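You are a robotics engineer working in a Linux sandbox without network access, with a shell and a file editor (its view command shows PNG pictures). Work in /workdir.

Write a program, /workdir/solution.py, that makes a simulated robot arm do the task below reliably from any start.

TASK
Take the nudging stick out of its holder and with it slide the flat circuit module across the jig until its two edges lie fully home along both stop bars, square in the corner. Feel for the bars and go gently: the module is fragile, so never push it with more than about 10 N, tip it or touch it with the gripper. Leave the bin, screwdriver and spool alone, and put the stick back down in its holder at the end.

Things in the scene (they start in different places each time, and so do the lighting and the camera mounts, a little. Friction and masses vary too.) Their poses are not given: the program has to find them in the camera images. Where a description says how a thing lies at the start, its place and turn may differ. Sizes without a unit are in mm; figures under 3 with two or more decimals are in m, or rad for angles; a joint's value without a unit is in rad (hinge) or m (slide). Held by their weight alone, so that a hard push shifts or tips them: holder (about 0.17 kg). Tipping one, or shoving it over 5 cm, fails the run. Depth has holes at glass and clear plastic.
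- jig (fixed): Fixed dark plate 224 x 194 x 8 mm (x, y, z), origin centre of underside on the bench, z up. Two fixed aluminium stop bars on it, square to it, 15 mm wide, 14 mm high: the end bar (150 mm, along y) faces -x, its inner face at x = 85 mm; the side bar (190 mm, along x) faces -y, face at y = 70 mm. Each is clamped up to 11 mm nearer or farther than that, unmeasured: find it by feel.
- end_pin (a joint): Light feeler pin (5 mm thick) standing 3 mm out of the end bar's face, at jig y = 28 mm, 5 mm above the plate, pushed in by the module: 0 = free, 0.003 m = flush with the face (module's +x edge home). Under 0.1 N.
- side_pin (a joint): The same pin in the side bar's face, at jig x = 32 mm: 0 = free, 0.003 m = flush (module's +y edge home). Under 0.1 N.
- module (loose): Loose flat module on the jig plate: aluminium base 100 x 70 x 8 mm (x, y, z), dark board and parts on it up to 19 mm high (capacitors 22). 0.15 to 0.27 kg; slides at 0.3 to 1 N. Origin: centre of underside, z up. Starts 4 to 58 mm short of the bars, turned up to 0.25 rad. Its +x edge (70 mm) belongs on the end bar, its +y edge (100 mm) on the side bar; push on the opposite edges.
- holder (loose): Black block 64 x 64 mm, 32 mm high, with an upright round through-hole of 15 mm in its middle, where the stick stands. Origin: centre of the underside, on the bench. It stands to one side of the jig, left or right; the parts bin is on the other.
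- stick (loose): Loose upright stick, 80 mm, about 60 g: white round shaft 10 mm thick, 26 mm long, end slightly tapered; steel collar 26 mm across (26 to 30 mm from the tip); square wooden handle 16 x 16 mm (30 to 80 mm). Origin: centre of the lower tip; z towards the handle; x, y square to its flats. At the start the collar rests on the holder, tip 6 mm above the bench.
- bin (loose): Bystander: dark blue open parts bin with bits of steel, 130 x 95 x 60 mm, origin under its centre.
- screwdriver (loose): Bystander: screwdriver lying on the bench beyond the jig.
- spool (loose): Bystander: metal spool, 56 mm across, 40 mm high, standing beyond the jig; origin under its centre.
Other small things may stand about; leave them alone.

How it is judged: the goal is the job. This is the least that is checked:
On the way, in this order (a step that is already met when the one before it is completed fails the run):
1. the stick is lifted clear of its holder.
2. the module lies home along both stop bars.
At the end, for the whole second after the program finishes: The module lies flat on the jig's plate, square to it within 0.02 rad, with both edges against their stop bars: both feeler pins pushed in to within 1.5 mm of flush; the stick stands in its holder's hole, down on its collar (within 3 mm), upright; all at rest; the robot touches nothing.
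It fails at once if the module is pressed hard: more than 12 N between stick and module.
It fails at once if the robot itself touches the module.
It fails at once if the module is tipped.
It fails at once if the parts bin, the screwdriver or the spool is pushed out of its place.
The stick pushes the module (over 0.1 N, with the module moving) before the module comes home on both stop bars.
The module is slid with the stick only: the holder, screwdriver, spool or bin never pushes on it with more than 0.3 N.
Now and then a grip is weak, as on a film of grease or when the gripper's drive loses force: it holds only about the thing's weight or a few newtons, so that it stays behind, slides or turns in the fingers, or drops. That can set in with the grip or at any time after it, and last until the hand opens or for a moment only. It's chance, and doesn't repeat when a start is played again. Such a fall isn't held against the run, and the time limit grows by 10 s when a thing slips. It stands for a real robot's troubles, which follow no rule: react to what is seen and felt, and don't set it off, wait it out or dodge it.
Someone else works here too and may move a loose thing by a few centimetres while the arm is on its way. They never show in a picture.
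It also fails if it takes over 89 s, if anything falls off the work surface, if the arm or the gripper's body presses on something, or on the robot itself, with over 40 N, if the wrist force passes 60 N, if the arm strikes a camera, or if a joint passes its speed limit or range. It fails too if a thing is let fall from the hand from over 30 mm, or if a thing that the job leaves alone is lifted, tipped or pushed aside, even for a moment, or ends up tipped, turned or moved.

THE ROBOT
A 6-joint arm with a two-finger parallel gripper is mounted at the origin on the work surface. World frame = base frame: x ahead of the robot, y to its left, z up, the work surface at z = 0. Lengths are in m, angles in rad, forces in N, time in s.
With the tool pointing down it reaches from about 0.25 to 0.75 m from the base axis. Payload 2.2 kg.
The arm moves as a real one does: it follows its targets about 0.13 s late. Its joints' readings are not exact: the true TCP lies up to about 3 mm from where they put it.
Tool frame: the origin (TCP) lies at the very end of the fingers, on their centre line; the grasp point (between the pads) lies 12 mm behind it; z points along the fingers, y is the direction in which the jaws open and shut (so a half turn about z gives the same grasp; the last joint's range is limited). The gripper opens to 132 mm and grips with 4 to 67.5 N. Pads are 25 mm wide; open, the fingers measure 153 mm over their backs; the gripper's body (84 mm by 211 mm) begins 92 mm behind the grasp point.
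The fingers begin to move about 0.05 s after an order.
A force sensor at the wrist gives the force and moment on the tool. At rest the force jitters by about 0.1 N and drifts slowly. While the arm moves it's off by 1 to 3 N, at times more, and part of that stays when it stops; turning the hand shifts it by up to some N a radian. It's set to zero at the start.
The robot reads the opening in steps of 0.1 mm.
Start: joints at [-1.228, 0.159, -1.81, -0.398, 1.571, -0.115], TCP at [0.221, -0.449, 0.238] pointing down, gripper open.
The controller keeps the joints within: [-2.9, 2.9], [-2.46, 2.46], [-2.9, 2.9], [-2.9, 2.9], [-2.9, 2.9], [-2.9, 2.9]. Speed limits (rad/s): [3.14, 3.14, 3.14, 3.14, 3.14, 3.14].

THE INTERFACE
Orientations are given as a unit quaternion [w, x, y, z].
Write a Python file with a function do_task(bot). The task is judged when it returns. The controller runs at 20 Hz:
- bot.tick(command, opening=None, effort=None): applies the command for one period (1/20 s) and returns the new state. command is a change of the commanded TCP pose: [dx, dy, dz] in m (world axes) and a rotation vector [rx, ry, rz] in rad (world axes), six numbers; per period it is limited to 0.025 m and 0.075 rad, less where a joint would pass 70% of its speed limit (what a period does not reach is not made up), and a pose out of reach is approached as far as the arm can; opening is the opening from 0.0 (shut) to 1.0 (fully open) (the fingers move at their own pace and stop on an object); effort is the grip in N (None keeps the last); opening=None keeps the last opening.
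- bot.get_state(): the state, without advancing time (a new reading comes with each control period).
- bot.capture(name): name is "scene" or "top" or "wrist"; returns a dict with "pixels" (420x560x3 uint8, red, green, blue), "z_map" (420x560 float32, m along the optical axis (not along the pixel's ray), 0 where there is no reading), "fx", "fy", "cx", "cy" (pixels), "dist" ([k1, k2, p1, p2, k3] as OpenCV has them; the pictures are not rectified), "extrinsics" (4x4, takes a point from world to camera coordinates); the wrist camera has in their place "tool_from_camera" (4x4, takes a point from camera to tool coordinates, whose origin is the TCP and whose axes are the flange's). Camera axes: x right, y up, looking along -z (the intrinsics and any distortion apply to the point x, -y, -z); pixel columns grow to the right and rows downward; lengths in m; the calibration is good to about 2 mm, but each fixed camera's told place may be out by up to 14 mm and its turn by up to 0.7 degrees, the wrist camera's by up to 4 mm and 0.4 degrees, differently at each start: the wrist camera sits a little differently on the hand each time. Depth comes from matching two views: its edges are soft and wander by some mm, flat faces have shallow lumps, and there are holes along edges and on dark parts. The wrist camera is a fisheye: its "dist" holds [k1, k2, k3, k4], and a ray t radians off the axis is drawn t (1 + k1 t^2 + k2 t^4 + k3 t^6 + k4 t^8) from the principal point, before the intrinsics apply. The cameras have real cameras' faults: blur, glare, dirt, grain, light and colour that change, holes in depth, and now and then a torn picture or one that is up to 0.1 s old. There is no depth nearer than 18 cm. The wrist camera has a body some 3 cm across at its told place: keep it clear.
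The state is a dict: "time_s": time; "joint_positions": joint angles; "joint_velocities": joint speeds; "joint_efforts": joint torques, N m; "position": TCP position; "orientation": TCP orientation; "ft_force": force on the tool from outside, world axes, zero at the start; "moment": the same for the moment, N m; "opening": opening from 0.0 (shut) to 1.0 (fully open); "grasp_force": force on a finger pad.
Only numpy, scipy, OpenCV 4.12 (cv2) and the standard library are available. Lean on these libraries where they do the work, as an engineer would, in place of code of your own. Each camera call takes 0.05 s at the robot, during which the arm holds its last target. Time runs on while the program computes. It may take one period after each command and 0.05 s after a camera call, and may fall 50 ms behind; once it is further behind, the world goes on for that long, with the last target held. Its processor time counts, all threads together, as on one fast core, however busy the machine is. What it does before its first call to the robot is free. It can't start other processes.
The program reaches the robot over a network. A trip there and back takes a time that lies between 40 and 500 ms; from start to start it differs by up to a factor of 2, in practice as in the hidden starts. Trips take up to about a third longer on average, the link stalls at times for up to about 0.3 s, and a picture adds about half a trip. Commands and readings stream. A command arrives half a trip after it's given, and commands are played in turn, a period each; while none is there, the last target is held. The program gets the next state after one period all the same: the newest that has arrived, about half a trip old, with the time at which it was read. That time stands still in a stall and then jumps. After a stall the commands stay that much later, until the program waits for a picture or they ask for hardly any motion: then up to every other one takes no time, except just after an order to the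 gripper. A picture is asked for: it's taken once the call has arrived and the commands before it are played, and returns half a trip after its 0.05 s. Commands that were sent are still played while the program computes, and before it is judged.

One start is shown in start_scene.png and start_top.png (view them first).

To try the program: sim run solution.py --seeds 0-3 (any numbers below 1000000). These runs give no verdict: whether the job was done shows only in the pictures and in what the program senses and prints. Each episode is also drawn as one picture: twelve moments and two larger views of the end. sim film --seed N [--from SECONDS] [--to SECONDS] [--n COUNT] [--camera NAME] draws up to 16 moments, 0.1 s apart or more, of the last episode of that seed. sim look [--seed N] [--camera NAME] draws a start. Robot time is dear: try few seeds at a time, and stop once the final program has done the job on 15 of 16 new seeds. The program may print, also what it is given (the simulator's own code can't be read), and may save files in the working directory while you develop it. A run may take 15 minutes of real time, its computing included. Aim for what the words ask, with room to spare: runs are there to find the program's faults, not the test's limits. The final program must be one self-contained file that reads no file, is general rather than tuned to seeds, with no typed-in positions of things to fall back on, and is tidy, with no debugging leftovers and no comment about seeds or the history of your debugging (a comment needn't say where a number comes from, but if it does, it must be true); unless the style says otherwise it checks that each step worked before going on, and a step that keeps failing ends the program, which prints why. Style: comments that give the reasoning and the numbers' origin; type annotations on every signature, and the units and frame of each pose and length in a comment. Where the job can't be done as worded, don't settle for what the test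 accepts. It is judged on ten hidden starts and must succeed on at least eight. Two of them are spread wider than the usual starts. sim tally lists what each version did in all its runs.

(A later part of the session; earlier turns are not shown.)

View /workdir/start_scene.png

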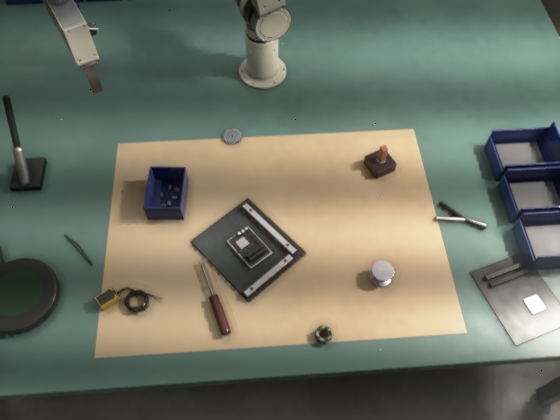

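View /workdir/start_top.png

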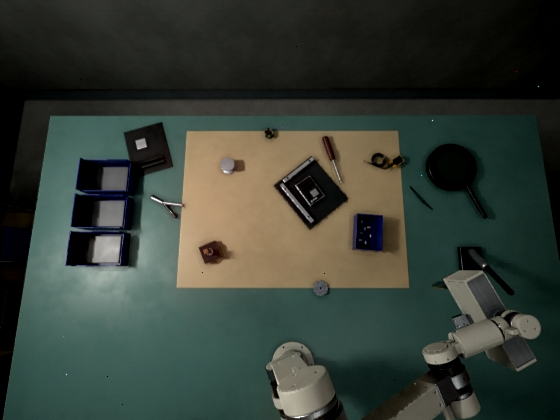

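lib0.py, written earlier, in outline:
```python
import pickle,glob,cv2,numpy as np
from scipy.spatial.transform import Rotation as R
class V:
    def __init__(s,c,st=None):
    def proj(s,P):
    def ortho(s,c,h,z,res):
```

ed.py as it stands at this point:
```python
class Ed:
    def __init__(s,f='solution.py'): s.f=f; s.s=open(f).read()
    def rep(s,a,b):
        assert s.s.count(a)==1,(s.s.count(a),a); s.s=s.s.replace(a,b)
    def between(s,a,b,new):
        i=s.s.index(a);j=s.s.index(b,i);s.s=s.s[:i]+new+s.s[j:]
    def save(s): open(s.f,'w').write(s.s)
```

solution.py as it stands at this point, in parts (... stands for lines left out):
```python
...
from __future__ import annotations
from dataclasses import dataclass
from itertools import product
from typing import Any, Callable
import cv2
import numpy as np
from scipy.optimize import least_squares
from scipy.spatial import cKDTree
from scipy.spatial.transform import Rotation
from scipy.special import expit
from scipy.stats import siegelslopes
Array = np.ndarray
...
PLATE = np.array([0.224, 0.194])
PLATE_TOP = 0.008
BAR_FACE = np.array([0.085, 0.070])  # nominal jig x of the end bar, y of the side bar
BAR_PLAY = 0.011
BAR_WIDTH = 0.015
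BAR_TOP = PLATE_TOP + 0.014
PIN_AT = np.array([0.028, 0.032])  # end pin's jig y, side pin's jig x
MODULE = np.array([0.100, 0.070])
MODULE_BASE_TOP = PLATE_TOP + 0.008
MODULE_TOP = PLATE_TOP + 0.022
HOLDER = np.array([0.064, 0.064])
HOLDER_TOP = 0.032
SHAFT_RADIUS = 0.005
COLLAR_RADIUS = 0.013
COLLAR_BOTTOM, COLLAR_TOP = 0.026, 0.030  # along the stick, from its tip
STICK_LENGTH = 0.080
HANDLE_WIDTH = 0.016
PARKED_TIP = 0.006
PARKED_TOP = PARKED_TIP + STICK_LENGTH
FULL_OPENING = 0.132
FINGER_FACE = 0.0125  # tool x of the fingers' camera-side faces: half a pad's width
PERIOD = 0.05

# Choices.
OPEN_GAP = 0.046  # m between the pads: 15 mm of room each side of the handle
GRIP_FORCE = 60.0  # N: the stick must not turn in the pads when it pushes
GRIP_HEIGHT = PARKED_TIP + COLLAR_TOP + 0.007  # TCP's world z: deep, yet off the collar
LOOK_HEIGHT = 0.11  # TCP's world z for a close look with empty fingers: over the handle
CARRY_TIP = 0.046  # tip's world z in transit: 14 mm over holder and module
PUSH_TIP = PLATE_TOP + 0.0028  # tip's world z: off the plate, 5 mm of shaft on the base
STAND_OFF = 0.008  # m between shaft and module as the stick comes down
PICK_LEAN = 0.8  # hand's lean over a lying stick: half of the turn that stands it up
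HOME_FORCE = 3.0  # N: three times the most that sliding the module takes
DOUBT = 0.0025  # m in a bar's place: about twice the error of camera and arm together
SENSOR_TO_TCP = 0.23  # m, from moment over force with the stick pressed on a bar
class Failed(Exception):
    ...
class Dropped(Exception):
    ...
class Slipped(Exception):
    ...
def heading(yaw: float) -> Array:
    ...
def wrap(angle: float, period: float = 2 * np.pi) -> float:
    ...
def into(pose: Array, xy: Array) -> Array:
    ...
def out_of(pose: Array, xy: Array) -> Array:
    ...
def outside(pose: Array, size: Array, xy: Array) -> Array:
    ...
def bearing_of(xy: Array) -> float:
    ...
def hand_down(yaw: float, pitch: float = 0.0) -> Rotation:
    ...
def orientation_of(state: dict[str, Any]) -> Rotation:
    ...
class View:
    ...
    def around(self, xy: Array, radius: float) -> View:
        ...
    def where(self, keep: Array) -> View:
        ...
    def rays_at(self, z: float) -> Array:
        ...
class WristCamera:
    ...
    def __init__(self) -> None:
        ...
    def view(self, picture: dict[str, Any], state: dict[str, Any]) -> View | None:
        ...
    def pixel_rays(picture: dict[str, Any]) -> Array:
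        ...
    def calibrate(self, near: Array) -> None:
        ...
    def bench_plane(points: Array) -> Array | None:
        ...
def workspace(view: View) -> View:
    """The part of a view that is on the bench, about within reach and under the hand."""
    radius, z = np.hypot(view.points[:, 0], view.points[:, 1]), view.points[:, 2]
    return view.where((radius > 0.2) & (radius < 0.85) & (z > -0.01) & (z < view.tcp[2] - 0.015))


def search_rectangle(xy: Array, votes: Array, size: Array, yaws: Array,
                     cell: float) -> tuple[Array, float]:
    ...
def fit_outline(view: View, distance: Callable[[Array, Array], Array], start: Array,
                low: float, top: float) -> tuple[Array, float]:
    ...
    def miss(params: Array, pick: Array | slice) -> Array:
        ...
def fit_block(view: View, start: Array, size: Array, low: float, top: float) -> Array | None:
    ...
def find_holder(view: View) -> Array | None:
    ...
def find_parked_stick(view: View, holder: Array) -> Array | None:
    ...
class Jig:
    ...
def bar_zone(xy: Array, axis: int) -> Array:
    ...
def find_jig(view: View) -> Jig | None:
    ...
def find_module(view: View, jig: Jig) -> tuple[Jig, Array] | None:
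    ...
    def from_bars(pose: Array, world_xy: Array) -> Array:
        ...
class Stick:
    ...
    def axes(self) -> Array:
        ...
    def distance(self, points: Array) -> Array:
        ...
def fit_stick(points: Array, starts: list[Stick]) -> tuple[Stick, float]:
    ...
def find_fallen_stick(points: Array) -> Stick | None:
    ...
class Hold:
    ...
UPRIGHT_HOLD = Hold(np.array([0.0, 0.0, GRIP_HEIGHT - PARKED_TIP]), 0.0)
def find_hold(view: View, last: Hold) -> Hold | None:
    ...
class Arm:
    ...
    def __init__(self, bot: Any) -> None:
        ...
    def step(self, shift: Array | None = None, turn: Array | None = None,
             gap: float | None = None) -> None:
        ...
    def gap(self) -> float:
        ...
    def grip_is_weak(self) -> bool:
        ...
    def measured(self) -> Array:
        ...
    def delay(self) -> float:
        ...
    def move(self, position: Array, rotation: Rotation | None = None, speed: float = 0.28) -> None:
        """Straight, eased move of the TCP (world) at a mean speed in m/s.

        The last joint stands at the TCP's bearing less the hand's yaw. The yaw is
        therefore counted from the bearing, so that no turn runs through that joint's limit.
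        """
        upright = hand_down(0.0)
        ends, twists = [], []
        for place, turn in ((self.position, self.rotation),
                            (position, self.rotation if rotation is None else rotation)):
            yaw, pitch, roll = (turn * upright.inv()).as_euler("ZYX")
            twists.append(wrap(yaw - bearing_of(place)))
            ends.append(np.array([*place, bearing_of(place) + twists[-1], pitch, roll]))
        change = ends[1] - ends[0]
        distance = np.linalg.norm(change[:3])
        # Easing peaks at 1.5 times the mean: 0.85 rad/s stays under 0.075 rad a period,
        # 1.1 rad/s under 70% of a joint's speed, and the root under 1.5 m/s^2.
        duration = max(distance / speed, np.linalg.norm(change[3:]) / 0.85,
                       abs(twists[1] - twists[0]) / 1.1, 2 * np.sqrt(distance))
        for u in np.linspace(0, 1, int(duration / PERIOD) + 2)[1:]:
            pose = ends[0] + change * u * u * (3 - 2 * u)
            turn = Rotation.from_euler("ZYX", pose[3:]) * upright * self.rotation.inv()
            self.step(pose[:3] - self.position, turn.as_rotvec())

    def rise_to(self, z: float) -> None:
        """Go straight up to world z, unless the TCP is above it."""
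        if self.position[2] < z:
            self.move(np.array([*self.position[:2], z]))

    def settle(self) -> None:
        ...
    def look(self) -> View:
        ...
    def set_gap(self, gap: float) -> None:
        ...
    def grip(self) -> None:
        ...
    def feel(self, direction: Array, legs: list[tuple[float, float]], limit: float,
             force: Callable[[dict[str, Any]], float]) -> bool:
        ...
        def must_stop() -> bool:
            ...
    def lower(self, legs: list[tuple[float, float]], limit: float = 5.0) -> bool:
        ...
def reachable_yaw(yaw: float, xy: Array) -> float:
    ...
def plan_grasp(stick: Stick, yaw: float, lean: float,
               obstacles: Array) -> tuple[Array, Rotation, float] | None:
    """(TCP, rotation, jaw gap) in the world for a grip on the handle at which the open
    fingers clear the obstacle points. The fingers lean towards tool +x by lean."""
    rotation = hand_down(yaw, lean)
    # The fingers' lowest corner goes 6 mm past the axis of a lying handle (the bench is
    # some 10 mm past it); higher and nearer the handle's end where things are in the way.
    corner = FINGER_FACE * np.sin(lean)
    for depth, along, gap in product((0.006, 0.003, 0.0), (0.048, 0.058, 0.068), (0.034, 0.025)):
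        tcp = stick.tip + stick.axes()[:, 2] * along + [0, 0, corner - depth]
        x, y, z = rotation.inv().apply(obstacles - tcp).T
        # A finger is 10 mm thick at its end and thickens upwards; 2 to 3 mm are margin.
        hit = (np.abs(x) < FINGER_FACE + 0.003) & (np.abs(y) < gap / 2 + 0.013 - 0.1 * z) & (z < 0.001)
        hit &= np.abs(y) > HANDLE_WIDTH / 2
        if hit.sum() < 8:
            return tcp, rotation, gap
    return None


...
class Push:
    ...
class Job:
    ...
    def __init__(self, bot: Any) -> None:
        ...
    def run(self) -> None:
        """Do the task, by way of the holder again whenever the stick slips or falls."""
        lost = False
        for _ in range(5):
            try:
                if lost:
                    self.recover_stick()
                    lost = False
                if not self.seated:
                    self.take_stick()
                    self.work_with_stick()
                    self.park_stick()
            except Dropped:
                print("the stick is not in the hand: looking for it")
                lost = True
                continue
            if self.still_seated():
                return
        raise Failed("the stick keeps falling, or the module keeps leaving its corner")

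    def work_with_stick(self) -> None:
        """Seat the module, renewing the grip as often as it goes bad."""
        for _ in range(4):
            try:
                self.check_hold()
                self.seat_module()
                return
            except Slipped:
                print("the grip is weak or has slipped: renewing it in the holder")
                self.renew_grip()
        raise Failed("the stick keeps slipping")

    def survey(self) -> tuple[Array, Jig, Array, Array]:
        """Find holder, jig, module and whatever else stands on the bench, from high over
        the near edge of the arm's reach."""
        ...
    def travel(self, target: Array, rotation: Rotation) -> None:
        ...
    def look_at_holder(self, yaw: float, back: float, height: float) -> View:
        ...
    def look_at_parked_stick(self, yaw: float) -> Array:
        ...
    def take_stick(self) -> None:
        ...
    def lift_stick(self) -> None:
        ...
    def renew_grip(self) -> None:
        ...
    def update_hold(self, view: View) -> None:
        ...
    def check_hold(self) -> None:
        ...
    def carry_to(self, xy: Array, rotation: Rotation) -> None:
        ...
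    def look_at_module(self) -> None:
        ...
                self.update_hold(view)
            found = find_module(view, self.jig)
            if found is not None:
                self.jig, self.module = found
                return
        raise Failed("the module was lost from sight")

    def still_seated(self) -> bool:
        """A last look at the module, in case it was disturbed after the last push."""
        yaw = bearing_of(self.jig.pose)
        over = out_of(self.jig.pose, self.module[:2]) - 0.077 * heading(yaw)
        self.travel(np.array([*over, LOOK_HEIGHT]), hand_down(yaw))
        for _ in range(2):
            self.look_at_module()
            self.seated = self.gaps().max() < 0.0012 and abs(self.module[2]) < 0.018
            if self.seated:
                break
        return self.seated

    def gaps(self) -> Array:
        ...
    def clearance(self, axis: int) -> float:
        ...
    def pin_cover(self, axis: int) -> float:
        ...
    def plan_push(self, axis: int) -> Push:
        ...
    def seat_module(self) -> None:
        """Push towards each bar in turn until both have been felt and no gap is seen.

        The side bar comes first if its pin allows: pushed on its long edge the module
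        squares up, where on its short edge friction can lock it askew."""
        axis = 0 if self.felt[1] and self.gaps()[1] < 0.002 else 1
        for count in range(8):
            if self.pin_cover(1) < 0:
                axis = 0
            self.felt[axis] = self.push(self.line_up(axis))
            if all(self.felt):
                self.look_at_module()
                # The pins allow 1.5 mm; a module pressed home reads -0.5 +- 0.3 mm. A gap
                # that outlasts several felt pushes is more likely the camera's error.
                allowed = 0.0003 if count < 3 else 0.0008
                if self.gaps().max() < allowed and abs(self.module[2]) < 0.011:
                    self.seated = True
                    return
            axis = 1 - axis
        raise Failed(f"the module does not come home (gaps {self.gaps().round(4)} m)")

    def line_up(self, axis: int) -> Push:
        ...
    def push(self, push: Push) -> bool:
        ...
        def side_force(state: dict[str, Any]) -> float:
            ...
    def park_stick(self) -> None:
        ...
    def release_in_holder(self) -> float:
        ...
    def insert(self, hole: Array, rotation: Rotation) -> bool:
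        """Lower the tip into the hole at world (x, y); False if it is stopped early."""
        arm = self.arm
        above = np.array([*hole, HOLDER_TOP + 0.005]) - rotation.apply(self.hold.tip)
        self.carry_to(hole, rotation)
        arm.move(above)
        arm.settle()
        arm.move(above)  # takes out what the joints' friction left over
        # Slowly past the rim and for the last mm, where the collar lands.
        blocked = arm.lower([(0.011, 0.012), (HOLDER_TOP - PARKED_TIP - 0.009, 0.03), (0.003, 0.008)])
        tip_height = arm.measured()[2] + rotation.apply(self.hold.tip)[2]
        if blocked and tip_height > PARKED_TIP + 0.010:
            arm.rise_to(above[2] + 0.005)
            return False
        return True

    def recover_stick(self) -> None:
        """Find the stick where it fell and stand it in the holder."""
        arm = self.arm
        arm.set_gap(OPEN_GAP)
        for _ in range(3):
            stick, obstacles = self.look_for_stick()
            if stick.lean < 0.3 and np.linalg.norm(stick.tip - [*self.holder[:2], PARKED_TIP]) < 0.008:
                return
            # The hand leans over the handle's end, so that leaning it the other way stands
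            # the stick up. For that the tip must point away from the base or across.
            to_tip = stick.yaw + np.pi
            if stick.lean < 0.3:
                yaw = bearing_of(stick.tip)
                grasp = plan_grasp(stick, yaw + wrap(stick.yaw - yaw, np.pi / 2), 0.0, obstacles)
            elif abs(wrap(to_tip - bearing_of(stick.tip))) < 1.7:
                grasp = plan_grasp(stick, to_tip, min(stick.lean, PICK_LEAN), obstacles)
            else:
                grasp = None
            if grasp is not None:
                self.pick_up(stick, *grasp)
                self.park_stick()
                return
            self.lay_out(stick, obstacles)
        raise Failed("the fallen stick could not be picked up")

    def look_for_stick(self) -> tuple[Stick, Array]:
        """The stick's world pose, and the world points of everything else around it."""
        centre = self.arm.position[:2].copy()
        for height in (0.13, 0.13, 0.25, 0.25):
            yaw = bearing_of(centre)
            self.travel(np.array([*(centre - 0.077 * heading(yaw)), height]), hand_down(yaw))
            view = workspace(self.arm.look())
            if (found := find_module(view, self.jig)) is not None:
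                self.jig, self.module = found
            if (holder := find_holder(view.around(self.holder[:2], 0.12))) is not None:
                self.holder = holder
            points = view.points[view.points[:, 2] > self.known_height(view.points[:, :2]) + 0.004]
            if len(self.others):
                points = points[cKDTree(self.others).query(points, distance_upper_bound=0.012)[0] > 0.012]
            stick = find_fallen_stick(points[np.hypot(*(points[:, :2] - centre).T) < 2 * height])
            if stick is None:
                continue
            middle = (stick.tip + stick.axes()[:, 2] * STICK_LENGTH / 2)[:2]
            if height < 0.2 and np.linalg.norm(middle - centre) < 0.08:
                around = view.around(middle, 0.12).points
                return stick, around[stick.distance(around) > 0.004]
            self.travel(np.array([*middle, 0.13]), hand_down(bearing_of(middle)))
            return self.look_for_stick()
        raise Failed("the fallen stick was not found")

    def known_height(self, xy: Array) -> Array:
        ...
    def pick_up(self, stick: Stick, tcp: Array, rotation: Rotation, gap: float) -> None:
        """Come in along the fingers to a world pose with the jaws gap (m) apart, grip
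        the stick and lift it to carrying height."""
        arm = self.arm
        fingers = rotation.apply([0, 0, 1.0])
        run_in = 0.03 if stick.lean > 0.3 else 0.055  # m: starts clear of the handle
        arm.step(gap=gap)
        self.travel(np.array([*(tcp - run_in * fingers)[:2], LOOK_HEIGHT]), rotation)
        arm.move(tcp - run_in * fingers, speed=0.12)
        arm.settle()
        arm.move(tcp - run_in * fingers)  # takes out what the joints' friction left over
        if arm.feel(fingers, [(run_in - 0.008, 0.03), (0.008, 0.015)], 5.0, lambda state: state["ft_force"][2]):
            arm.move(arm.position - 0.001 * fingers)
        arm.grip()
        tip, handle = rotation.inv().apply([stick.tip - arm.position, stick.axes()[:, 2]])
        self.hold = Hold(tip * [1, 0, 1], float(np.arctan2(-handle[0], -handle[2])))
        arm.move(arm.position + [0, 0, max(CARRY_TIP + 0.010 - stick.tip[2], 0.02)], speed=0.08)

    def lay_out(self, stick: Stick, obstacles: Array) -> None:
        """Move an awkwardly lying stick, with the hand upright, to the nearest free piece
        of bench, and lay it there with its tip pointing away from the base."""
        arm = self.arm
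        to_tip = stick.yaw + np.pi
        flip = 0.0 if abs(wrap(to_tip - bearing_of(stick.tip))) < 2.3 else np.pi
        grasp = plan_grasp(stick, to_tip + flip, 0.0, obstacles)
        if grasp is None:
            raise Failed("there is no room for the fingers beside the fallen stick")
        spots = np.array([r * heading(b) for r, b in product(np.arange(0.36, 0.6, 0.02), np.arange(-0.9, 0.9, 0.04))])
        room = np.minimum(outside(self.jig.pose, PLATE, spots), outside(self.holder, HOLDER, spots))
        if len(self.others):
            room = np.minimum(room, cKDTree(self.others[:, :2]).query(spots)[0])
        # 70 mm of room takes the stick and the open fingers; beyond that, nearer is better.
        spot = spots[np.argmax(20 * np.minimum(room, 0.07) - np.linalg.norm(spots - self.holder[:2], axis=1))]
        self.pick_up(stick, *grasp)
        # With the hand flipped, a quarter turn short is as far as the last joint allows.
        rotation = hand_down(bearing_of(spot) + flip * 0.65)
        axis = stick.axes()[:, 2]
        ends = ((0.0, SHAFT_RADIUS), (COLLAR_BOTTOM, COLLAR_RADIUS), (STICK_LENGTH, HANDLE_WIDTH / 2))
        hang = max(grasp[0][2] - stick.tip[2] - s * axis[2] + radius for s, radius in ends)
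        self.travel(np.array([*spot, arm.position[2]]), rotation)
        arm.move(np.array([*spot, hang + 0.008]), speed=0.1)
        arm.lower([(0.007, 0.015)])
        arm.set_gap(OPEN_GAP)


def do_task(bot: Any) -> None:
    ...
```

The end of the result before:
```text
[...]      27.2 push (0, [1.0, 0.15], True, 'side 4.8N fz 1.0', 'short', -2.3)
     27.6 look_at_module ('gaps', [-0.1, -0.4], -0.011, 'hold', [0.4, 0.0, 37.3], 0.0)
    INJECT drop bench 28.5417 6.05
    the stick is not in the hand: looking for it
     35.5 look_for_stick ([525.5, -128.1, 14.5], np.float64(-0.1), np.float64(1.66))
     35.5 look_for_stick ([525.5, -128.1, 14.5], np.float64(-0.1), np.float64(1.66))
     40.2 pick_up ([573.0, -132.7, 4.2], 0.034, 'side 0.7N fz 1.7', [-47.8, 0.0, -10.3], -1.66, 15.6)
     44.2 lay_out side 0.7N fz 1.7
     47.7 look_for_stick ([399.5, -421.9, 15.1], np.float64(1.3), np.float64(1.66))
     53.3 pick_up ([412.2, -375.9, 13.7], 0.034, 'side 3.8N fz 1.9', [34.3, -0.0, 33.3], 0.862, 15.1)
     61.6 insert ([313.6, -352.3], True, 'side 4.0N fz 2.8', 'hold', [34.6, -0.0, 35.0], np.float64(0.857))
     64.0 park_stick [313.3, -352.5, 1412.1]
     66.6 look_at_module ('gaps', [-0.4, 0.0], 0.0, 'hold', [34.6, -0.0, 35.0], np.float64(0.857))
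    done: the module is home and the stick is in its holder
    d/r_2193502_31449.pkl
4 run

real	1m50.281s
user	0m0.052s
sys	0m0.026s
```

```bash
cd /workdir; cat > t2.py <<'E'
import pickle,glob,sys,numpy as np,cv2,os
import solution as S
from solution import *
np.set_printoptions(precision=3,suppress=True,linewidth=200)
if not os.path.exists('set.pkl'):
    D=[]
    for f in sorted(glob.glob('d/r_*')):
        log,caps=pickle.load(open(f,'rb'));cam=WristCamera();jig=None
        for t,c,s in caps:
            v=cam.view(c,s)
            if jig is None:
                w=workspace(v);j=find_jig(w)
                if j and (r:=find_module(w,j)):jig=r[0]
            elif t=='look_at_module' and (r:=find_module(v,jig)):
                g=r[0].faces-MODULE/2-r[1][:2]
                if g[1]<.0012 and abs(r[1][2])<.02: D.append((f,v.around(jig.pose[:2],.18),jig,g[0]<.0012,s['position'][2]>.1,c,s))
    pickle.dump(D,open('set.pkl','wb'))
D=pickle.load(open('set.pkl','rb'))
R=[]
for f,v,jig,corner,high,c,s in D:
    j,m=find_module(v,jig);g=j.faces-MODULE/2-m[:2]
    R.append([corner,high,*g*1e3,m[2]*1e3,(j.pose[2]-jig.pose[2])*1e3,(j.pose[2]+m[2]-jig.pose[2])*1e3])
R=np.array(R)
for c,h in((0,0),(1,0),(1,1)):
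    k=(R[:,0]==c)&(R[:,1]==h);print('corner',c,'high',h,k.sum(),'mean',R[k,2:].mean(0),'sd',R[k,2:].std(0),'max',R[k,2:].max(0))
E
export OMP_NUM_THREADS=1 OPENBLAS_NUM_THREADS=1; python3 t2.py
python3 - <<'E'
import pickle,numpy as np,cv2
from solution import *
from lib0 import V,hv
D=pickle.load(open('set.pkl','rb'));r=[]
for f,v,jig,corner,high,c,s in D:
    j,m=find_module(v,jig)
    if corner and abs(m[2])>.0095 and len(r)<4:
        W=V(c,s);H=np.where(W.ok,W.P[...,2],np.nan);uv=W.proj(np.array([*out_of(j.pose,m[:2]),.016])).astype(int);sl=np.s_[uv[1]-75:uv[1]+75,uv[0]-75:uv[0]+75]
        r.append(np.vstack([cv2.resize(x,None,fx=3,fy=3,interpolation=0) for x in(c['pixels'][sl][...,::-1],hv(H,-.003,.032)[sl])]))
cv2.imwrite('m.png',np.hstack(r))
log,_=pickle.load(open('d/r_2193677_31445.pkl','rb'))
for t,c,s in log:
    if abs(s['joint_velocities']).max()>1.8:print(t,s['time_s'],s['joint_positions'].round(2),s['joint_velocities'].round(2))
E
```

View /workdir/m.png

```text
corner 0 high 0 27 mean [30.762 -0.371 -0.978 -1.682 -2.659] sd [8.508 0.244 3.436 2.165 3.958] max [49.764  0.208  8.972  4.192  5.204]
corner 1 high 0 34 mean [-0.375 -0.181 -0.793 -1.028 -1.821] sd [0.556 0.464 8.093 2.946 7.774] max [ 1.159  1.104 16.807  4.322 15.937]
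corner 1 high 1 8 mean [-0.714 -0.253 -3.411  2.43  -0.981] sd [0.265 0.362 2.868 2.763 3.766] max [-0.382  0.394 -0.059  6.319  3.826]
pick_up 14.35 [ 0.32  0.15 -2.46 -1.21  1.62 -0.28] [-0.29  0.27 -0.9  -1.99  0.37 -0.75]
pick_up 14.4 [ 0.31  0.16 -2.51 -1.31  1.64 -0.32] [-0.35  0.43 -0.9  -2.1   0.45 -0.79]
pick_up 14.45 [ 0.29  0.19 -2.55 -1.42  1.67 -0.36] [-0.39  0.58 -0.85 -2.15  0.53 -0.8 ]
pick_up 14.5 [ 0.27  0.22 -2.59 -1.53  1.69 -0.4 ] [-0.43  0.72 -0.79 -2.18  0.59 -0.81]
pick_up 14.55 [ 0.24  0.26 -2.63 -1.64  1.73 -0.44] [-0.47  0.85 -0.73 -2.19  0.66 -0.81]
pick_up 14.6 [ 0.22  0.31 -2.66 -1.75  1.76 -0.48] [-0.51  0.98 -0.67 -2.2   0.72 -0.82]
pick_up 14.65 [ 0.19  0.36 -2.7  -1.86  1.8  -0.52] [-0.55  1.1  -0.61 -2.2   0.79 -0.83]
pick_up 14.7 [ 0.16  0.42 -2.73 -1.97  1.84 -0.56] [-0.59  1.22 -0.56 -2.2   0.86 -0.84]
pick_up 14.75 [ 0.13  0.48 -2.75 -2.08  1.88 -0.6 ] [-0.63  1.33 -0.51 -2.19  0.93 -0.87]
pick_up 14.8 [ 0.1   0.55 -2.78 -2.19  1.93 -0.65] [-0.67  1.42 -0.45 -2.14  0.98 -0.88]
pick_up 14.85 [ 0.07  0.62 -2.8  -2.29  1.98 -0.69] [-0.66  1.41 -0.37 -1.94  0.97 -0.84]
park_stick 20.1 [ 0.48  0.71 -2.59 -2.19  1.52  0.14] [ 0.63 -0.76  0.54  1.8  -0.75  1.57]
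park_stick 20.15 [ 0.51  0.67 -2.56 -2.09  1.49  0.22] [ 0.58 -0.73  0.59  1.88 -0.66  1.58]
park_stick 20.2 [ 0.54  0.63 -2.53 -2.    1.46  0.3 ] [ 0.52 -0.68  0.64  1.92 -0.56  1.58]
park_stick 20.25 [ 0.56  0.6  -2.49 -1.9   1.43  0.38] [ 0.46 -0.62  0.68  1.94 -0.47  1.58]
park_stick 20.3 [ 0.58  0.57 -2.46 -1.81  1.41  0.45] [ 0.4  -0.54  0.72  1.92 -0.37  1.56]
park_stick 20.35 [ 0.6   0.55 -2.42 -1.71  1.39  0.53] [ 0.34 -0.46  0.75  1.87 -0.27  1.53]
park_stick 20.4 [ 0.62  0.53 -2.38 -1.62  1.38  0.61] [ 0.29 -0.38  0.77  1.8  -0.18  1.5 ]
```

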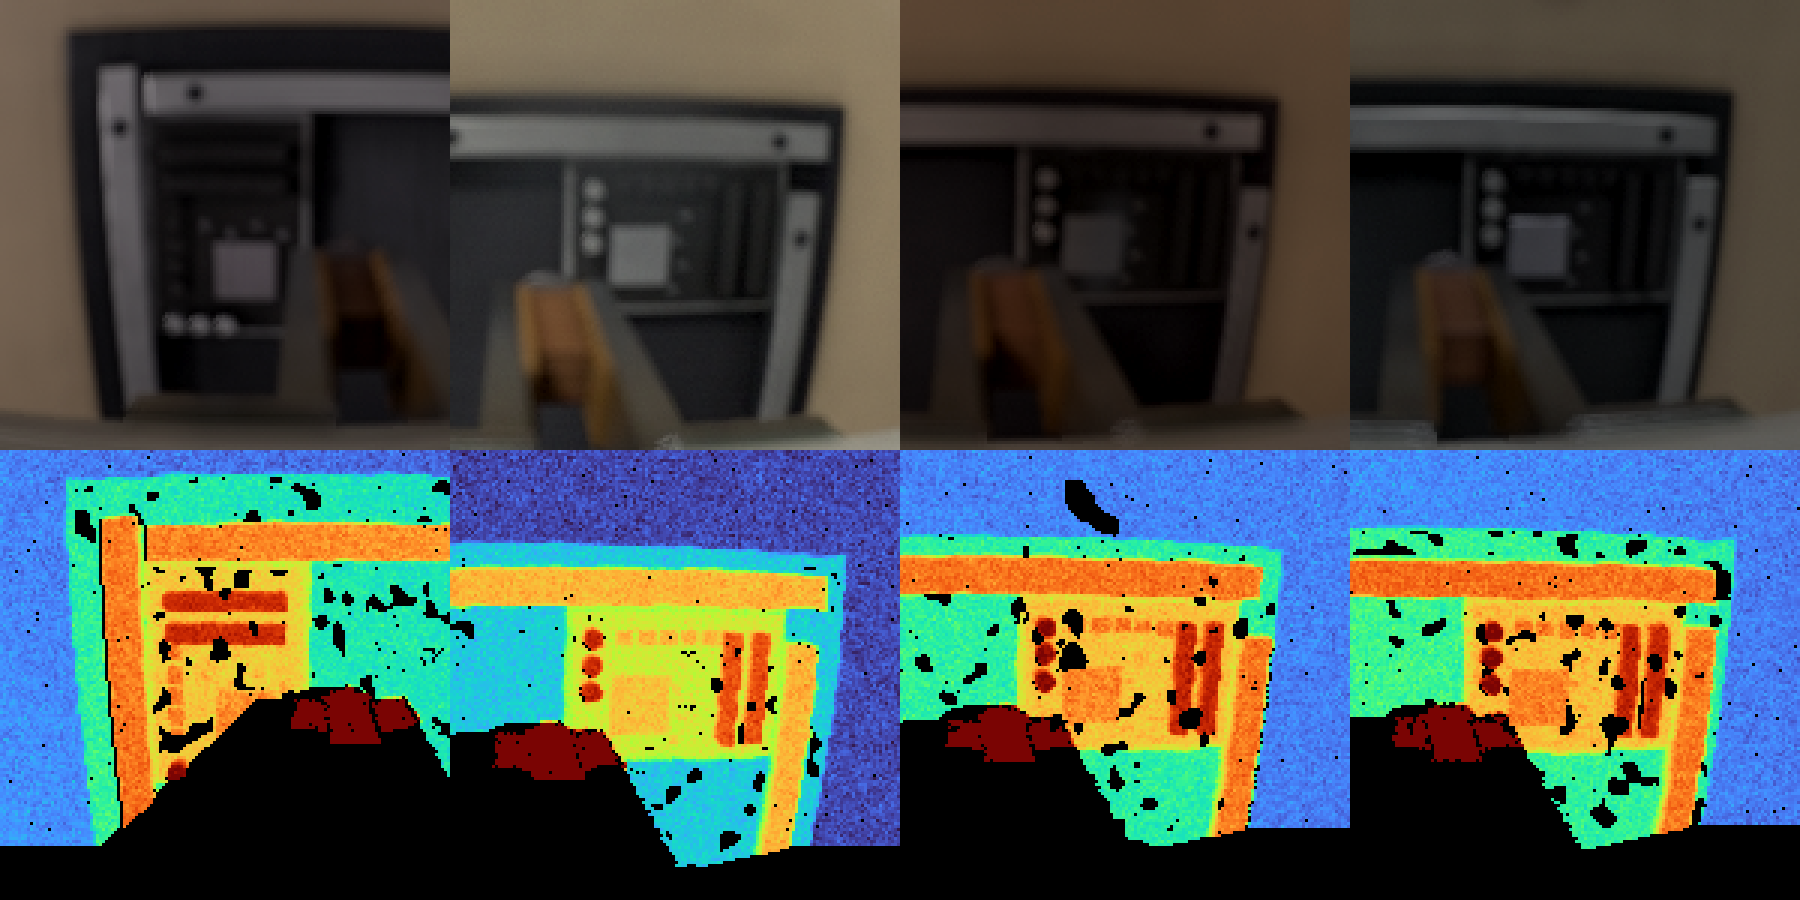

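```bash
cd /workdir; python3 - <<'E'
from ed import Ed
e=Ed()
e.rep("(radius < 0.85)","(radius < 0.9)")
e.rep('''                       abs(twists[1] - twists[0]) / 1.1, 2 * np.sqrt(distance))
''','''                       abs(twists[1] - twists[0]) / 1.1, 2 * np.sqrt(distance),
                       np.linalg.norm(change[4:]) / 0.5)  # leaning swings the whole forearm
''')
e.rep('''    def rise_to(self''','''    def place(self, position: Array, rotation: Rotation, speed: float = 0.28) -> None:
        """move(), then take out what the joints' friction has left over."""
        self.move(position, rotation, speed)
        for _ in range(3):
            self.settle()
            miss = np.linalg.norm(self.position - position)
            self.move(position, rotation, speed)
            if miss < 0.004:
                return
        raise Failed(f"the arm does not reach {position.round(3)}")

    def rise_to(self''')
e.rep('''        arm.move(above)
        arm.settle()
        arm.move(above)  # takes out what the joints' friction left over
''','''        arm.place(above, rotation)
''')
e.rep('''        arm.move(tcp - run_in * fingers, speed=0.12)
        arm.settle()
        arm.move(tcp - run_in * fingers)  # takes out what the joints' friction left over
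''','''        arm.place(tcp - run_in * fingers, rotation, 0.12)
''')
e.between('    def still_seated','    def gaps','''    def module_is_home(self, gap: float, turn: float) -> bool:
        """Whether the module is seen within gap (m) of both bars and turn of square.

        From the end of a push the fingers hide its free edges, so the hand backs off
        along the diagonal until the camera is over it."""
        yaw = reachable_yaw(self.jig.pose[2] + np.pi / 4, self.jig.pose[:2])
        spot = out_of(self.jig.pose, self.jig.faces - MODULE / 2) - 0.1 * heading(yaw)
        self.travel(np.array([*spot, max(self.arm.position[2], CARRY_TIP + UPRIGHT_HOLD.tip[2])]), hand_down(yaw))
        for _ in range(2):  # a second picture is much quicker than another push
            self.look_at_module()
            if self.gaps().max() < gap and abs(self.module[2]) < turn:
                return True
        return False

''')
e.rep('''            if self.still_seated():
                return
''','''            # A last look, in case it was disturbed meanwhile; late, nothing could be mended.
            if self.arm.state["time_s"] > TIME_LIMIT - 20 or self.module_is_home(0.001, 0.016):
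                return
            self.seated = False
''')
e.rep('''PERIOD = 0.05
''','''PERIOD = 0.05
TIME_LIMIT = 89.0
''')
e.between('            if all(self.felt):','            axis = 1 - axis\n','''            # The pins allow 1.5 mm, and a module pressed home reads about -0.4 mm. A gap
            # that outlasts several felt pushes is more likely the camera's error.
            if all(self.felt) and self.module_is_home(*((0.0003, 0.011) if count < 3 else (0.0008, 0.015))):
                self.seated = True
                return
''')
e.rep("for count in range(8)","for count in range(7)")
e.rep('''                self.renew_grip()
        raise''','''                self.renew_grip()
            except Failed:
                self.park_stick()
                raise
        self.park_stick()
        raise''')
e.between('''            # The hand leans over the handle's end''','''            if grasp is not None:''','''            grasp = None
            if stick.lean < 0.3:
                yaw = bearing_of(stick.tip)
                grasp = plan_grasp(stick, yaw + wrap(stick.yaw - yaw, np.pi / 2), 0.0, obstacles)
            else:
                # The hand leans over the handle's end, so that leaning it the other way
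                # stands the stick up. That puts the wrist some 0.2 m off to that side,
                # where it has to be within reach, with the last joint within its range.
                to_tip = stick.yaw + np.pi
                wrist = np.linalg.norm(stick.tip[:2] + 0.26 * heading(stick.yaw))
                if 0.3 < wrist < 0.72 and abs(wrap(to_tip - bearing_of(stick.tip))) < 2.0:
                    grasp = plan_grasp(stick, to_tip, min(stick.lean, PICK_LEAN), obstacles)
''')
e.rep('''        for height in (0.13, 0.13, 0.25, 0.25):
            yaw''','''        height = 0.13
        for _ in range(6):
            yaw''')
e.between('''            if stick is None:
                continue
            middle''','''        raise Failed("the fallen stick was not found")''','''            if stick is None:
                height = 0.25 if height < 0.2 else 0.13  # it may have bounced or rolled away
                continue
            middle = (stick.tip + stick.axes()[:, 2] * STICK_LENGTH / 2)[:2]
            if height < 0.2 and np.linalg.norm(middle - centre) < 0.08:
                around = view.around(middle, 0.2).points
                return stick, around[stick.distance(around) > 0.004]
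            centre, height = middle, 0.13
''')
e.rep("and lay it there with its tip pointing away from the base.","and lay it there across the line to the base.")
e.rep('''        # With the hand flipped, a quarter turn short is as far as the last joint allows.
        rotation = hand_down(bearing_of(spot) + flip * 0.65)
''','''        # Handle towards the middle of the bench, which leaves room for the leaning hand.
        rotation = hand_down(bearing_of(spot) + np.copysign(1.4, spot[1]) + flip)
''')
e.rep('''        if hit.sum() < 8:''','''        hit |= (np.abs(x) < 0.046) & (np.abs(y) < 0.11) & (z < -0.1)  # the gripper's body
        if hit.sum() < 8:''')
e.save()
E
(echo; echo "_MODES=['jig']"; cat inj_drop.py) > inj.py; python3 mkdev.py inj.py; time sim run dev.py --seeds 22-25 | grep -v -e drawn -e WEAK
```

```text
seed 22: ran (77.33 s, 0.65 s of it while the program computed)
  peaks (forces smoothed over 0.04 s; joint_speed as a share of its limit): {'wrist_N': 4.98, 'joint_speed': 0.51}
  printed:
      2.2 survey ([464.5, -407.0, 418.0], [585.2, 29.9, 250.2], [83.1, 71.6], [-1.3, -5.0, 146.2], 4214, 'delay', 0.28)
     10.2 take_stick ([464.6, -407.6, 416.7], [0.3, 0.0, 37.7], 0.0, 'mount', [[-1.1, 0.5, 0.0]], 3)
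     12.3 look_at_module ('gaps', [34.7, 42.0], 0.151, 'hold', [0.3, 0.0, 37.8], 0.0)
     19.9 push (1, [0.0, 1.0], True, 'side 4.5N fz 0.6', 'short', -2.3)
     22.4 look_at_module ('gaps', [31.1, -0.3], 0.008, 'hold', [0.3, 0.0, 37.9], 0.0)
    INJECT drop jig 28.1333 4.71
    the stick is not in the hand: looking for it
     33.0 look_for_stick ([555.5, 24.0, 22.7], np.float64(-1.32), np.float64(1.67))
     39.1 pick_up ([567.2, -22.3, 21.1], 0.034, 'side 3.8N fz 1.3', [34.5, 0.0, 33.1], 0.867, 15.6)
     46.7 insert ([464.0, -406.5], True, 'side 3.9N fz 4.4', 'hold', [37.0, -0.0, 30.6], np.float64(0.866))
     49.8 park_stick [463.9, -406.5, 410.8]
     57.4 take_stick ([464.2, -406.8, 415.6], [0.3, 0.0, 36.7], 0.0, 'mount', [[-1.1, 0.6, 0.0]], 7)
     60.9 look_at_module ('gaps', [-0.5, -0.2], 0.0, 'hold', [0.3, 0.0, 36.7], 0.0)
     65.6 push (0, [1.0, 0.15], True, 'side 4.7N fz 1.0', 'short', -2.1)
     67.0 look_at_module ('gaps', [-0.6, 0.3], 0.001, 'hold', [0.4, 0.0, 36.9], 0.0)
     67.6 look_at_module ('gaps', [-0.3, 0.1], 0.004, 'hold', [0.3, 0.0, 36.8], 0.0)
     73.8 insert ([463.7, -404.6], True, 'side 0.5N fz 0.5', 'hold', [0.2, 0.0, 37.0], 0.0)
     75.7 park_stick [463.5, -404.3, 415.5]
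    done: the module is home and the stick is in its holder
    d/r_2196011_5373.pkl
seed 23: ran (72.97 s, 0.72 s of it while the program computed)
  peaks (forces smoothed over 0.04 s; joint_speed as a share of its limit): {'wrist_N': 5.08, 'joint_speed': 0.49}
  printed:
      2.2 survey ([480.3, 200.5, 237.1], [614.3, -17.7, 5660.7], [85.9, 68.8], [-11.8, -3.0, -44.5], 4823, 'delay', 0.28)
      8.9 take_stick ([480.1, 200.4, 237.1], [0.5, 0.0, 37.8], 0.0, 'mount', [[-1.1, 0.6, 0.0]], 3)
     10.6 look_at_module ('gaps', [48.6, 37.0], -0.057, 'hold', [0.5, 0.0, 37.6], 0.0)
     14.5 push (0, [1.0, 0.0], False, 'side 0.7N fz 1.0', 'short', 34.9)
     16.8 look_at_module ('gaps', [35.2, 37.0], -0.044, 'hold', [0.4, 0.0, 38.0], 0.0)
    INJECT drop jig 23.1833 0.73
    the stick is not in the hand: looking for it
     26.7 look_for_stick ([605.8, -39.5, 8.3], np.float64(1.14), np.float64(0.18))
     31.8 pick_up ([609.4, -31.7, 49.5], 0.034, 'side 0.6N fz 2.0', [0.0, 0.0, 41.2], -0.0, 15.6)
     36.9 insert ([479.2, 199.7], True, 'side 0.7N fz 0.6', 'hold', [1.3, 0.0, 42.5], 0.0)
     38.7 park_stick [479.0, 199.7, 236.1]
     46.0 take_stick ([479.3, 199.7, 237.3], [0.8, 0.0, 37.6], 0.0, 'mount', [[-0.9, 0.4, 0.0]], 7)
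     48.7 look_at_module ('gaps', [36.1, 0.2], -0.007, 'hold', [0.6, 0.0, 37.8], 0.0)
     53.6 push (1, [0.0, 1.0], True, 'side 5.0N fz 1.4', 'short', -2.3)
     55.9 look_at_module ('gaps', [36.0, -0.5], -0.001, 'hold', [0.8, 0.0, 37.4], 0.0)
     62.4 push (0, [1.0, 0.15], True, 'side 5.4N fz 1.7', 'short', -2.5)
     64.0 look_at_module ('gaps', [-0.8, 0.0], 0.001, 'hold', [0.9, 0.0, 37.8], 0.0)
     69.3 insert ([477.4, 199.8], True, 'side 0.6N fz 0.8', 'hold', [0.7, 0.0, 37.8], 0.0)
     71.3 park_stick [477.2, 199.6, 236.9]
    done: the module is home and the stick is in its holder
    d/r_2195905_5377.pkl
seed 24: ran (70.55 s, 0.76 s of it while the program computed)
  peaks (forces smoothed over 0.04 s; joint_speed as a share of its limit): {'wrist_N': 5.91, 'joint_speed': 0.7}
  printed:
      2.2 survey ([369.5, -342.6, 1240.3], [605.8, -6.1, 10.9], [84.3, 76.7], [8.9, -11.8, 50.1], 4768, 'delay', 0.22)
      8.9 take_stick ([370.4, -343.0, 1245.6], [0.2, 0.0, 37.6], 0.0, 'mount', [[3.4, -3.0, 0.0]], 3)
     10.8 look_at_module ('gaps', [25.7, 53.6], 0.048, 'hold', [0.2, 0.0, 37.5], 0.0)
    INJECT drop jig 17.3833 3.26
    the stick is not in the hand: looking for it
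     20.8 look_for_stick ([594.2, -25.9, 22.7], np.float64(-2.92), np.float64(1.66))
     26.4 pick_up ([547.6, -36.4, 21.5], 0.034, 'side 3.8N fz 2.8', [34.2, 0.0, 33.4], 0.858, 15.5)
     34.3 insert ([369.9, -341.2], True, 'side 3.8N fz 6.2', 'hold', [34.9, -0.0, 32.7], np.float64(0.856))
     37.2 park_stick [369.9, -340.7, 1247.8]
     44.4 take_stick ([370.2, -341.0, 1249.1], [0.3, 0.0, 36.8], 0.0, 'mount', [[3.3, -2.9, 0.0]], 7)
     46.5 look_at_module ('gaps', [24.0, 0.8], 0.001, 'hold', [0.4, 0.0, 37.0], 0.0)
     50.2 push (1, [0.0, 1.0], True, 'side 4.1N fz 0.6', 'short', 0.1)
     52.5 look_at_module ('gaps', [24.2, -0.3], 0.0, 'hold', [0.4, 0.0, 37.2], 0.0)
     57.9 push (0, [1.0, 0.15], True, 'side 5.2N fz 1.1', 'short', -2.3)
     59.3 look_at_module ('gaps', [-0.3, 0.2], -0.004, 'hold', [0.4, 0.0, 36.8], 0.0)
     65.1 insert ([369.8, -338.1], True, 'side 0.5N fz 0.7', 'hold', [0.5, 0.0, 37.1], 0.0)
     66.8 park_stick [369.6, -338.0, 1249.9]
     68.9 look_at_module ('gaps', [-0.3, 0.2], -0.006, 'hold', [0.5, 0.0, 37.1], 0.0)
    done: the module is home and the stick is in its holder
    d/r_2195881_5375.pkl
seed 25: ran (83.4 s, 0.83 s of it while the program computed)
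  peaks (forces smoothed over 0.04 s; joint_speed as a share of its limit): {'wrist_N': 4.32, 'joint_speed': 0.5}
  printed:
      2.2 survey ([444.9, -322.5, -97.1], [475.8, -115.5, 6070.3], [73.4, 64.7], [-3.9, 4.5, 20.4], 4306, 'delay', 0.21)
      9.0 take_stick ([445.9, -323.2, 1483.9], [0.2, 0.0, 37.3], 0.0, 'mount', [[-1.5, -2.4, 0.0]], 3)
     10.3 look_at_module ('gaps', [27.6, 25.4], 0.023, 'hold', [0.3, 0.0, 37.3], 0.0)
     15.8 push (1, [0.0, 1.0], True, 'side 4.2N fz 1.5', 'short', -2.0)
     18.1 look_at_module ('gaps', [26.2, -0.2], -0.001, 'hold', [0.3, 0.0, 37.4], 0.0)
    INJECT drop jig 23.225 3.06
    the stick is not in the hand: looking for it
     27.9 look_for_stick ([406.9, -101.8, 27.8], np.float64(-3.01), np.float64(1.82))
     32.0 pick_up ([360.7, -107.9, 10.1], 0.034, 'side 0.3N fz 1.1', [46.6, 0.0, -17.7], 1.816, 15.6)
     37.1 lay_out side 0.4N fz 1.1
     40.0 look_for_stick ([314.0, -347.6, 14.7], np.float64(1.01), np.float64(1.66))
     45.8 pick_up ([339.6, -307.2, 13.4], 0.034, 'side 3.9N fz 1.2', [34.2, 0.0, 33.4], 0.86, 15.4)
     55.6 insert ([445.1, -321.5], True, 'side 3.9N fz 0.9', 'hold', [36.6, -0.0, 34.3], np.float64(0.856))
     58.6 park_stick [444.8, -321.8, -84.3]
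     66.0 take_stick ([445.2, -322.0, -87.5], [0.5, 0.0, 36.9], 0.0, 'mount', [[-1.4, -2.4, 0.0]], 8)
     69.0 look_at_module ('gaps', [-0.7, -0.2], 0.006, 'hold', [0.6, 0.0, 37.3], 0.0)
     73.5 push (0, [1.0, 0.15], True, 'side 4.4N fz 1.8', 'short', -2.9)
     74.8 look_at_module ('gaps', [-0.7, 0.1], -0.009, 'hold', [0.5, 0.0, 37.2], 0.0)
     80.0 insert ([443.8, -319.2], True, 'side 0.6N fz 0.7', 'hold', [0.4, 0.0, 37.1], 0.0)
     81.8 park_stick [443.4, -319.1, -85.8]
    done: the module is home and the stick is in its holder
    d/r_2196056_5376.pkl
4 run

real	1m46.925s
user	0m0.054s
sys	0m0.015s
```

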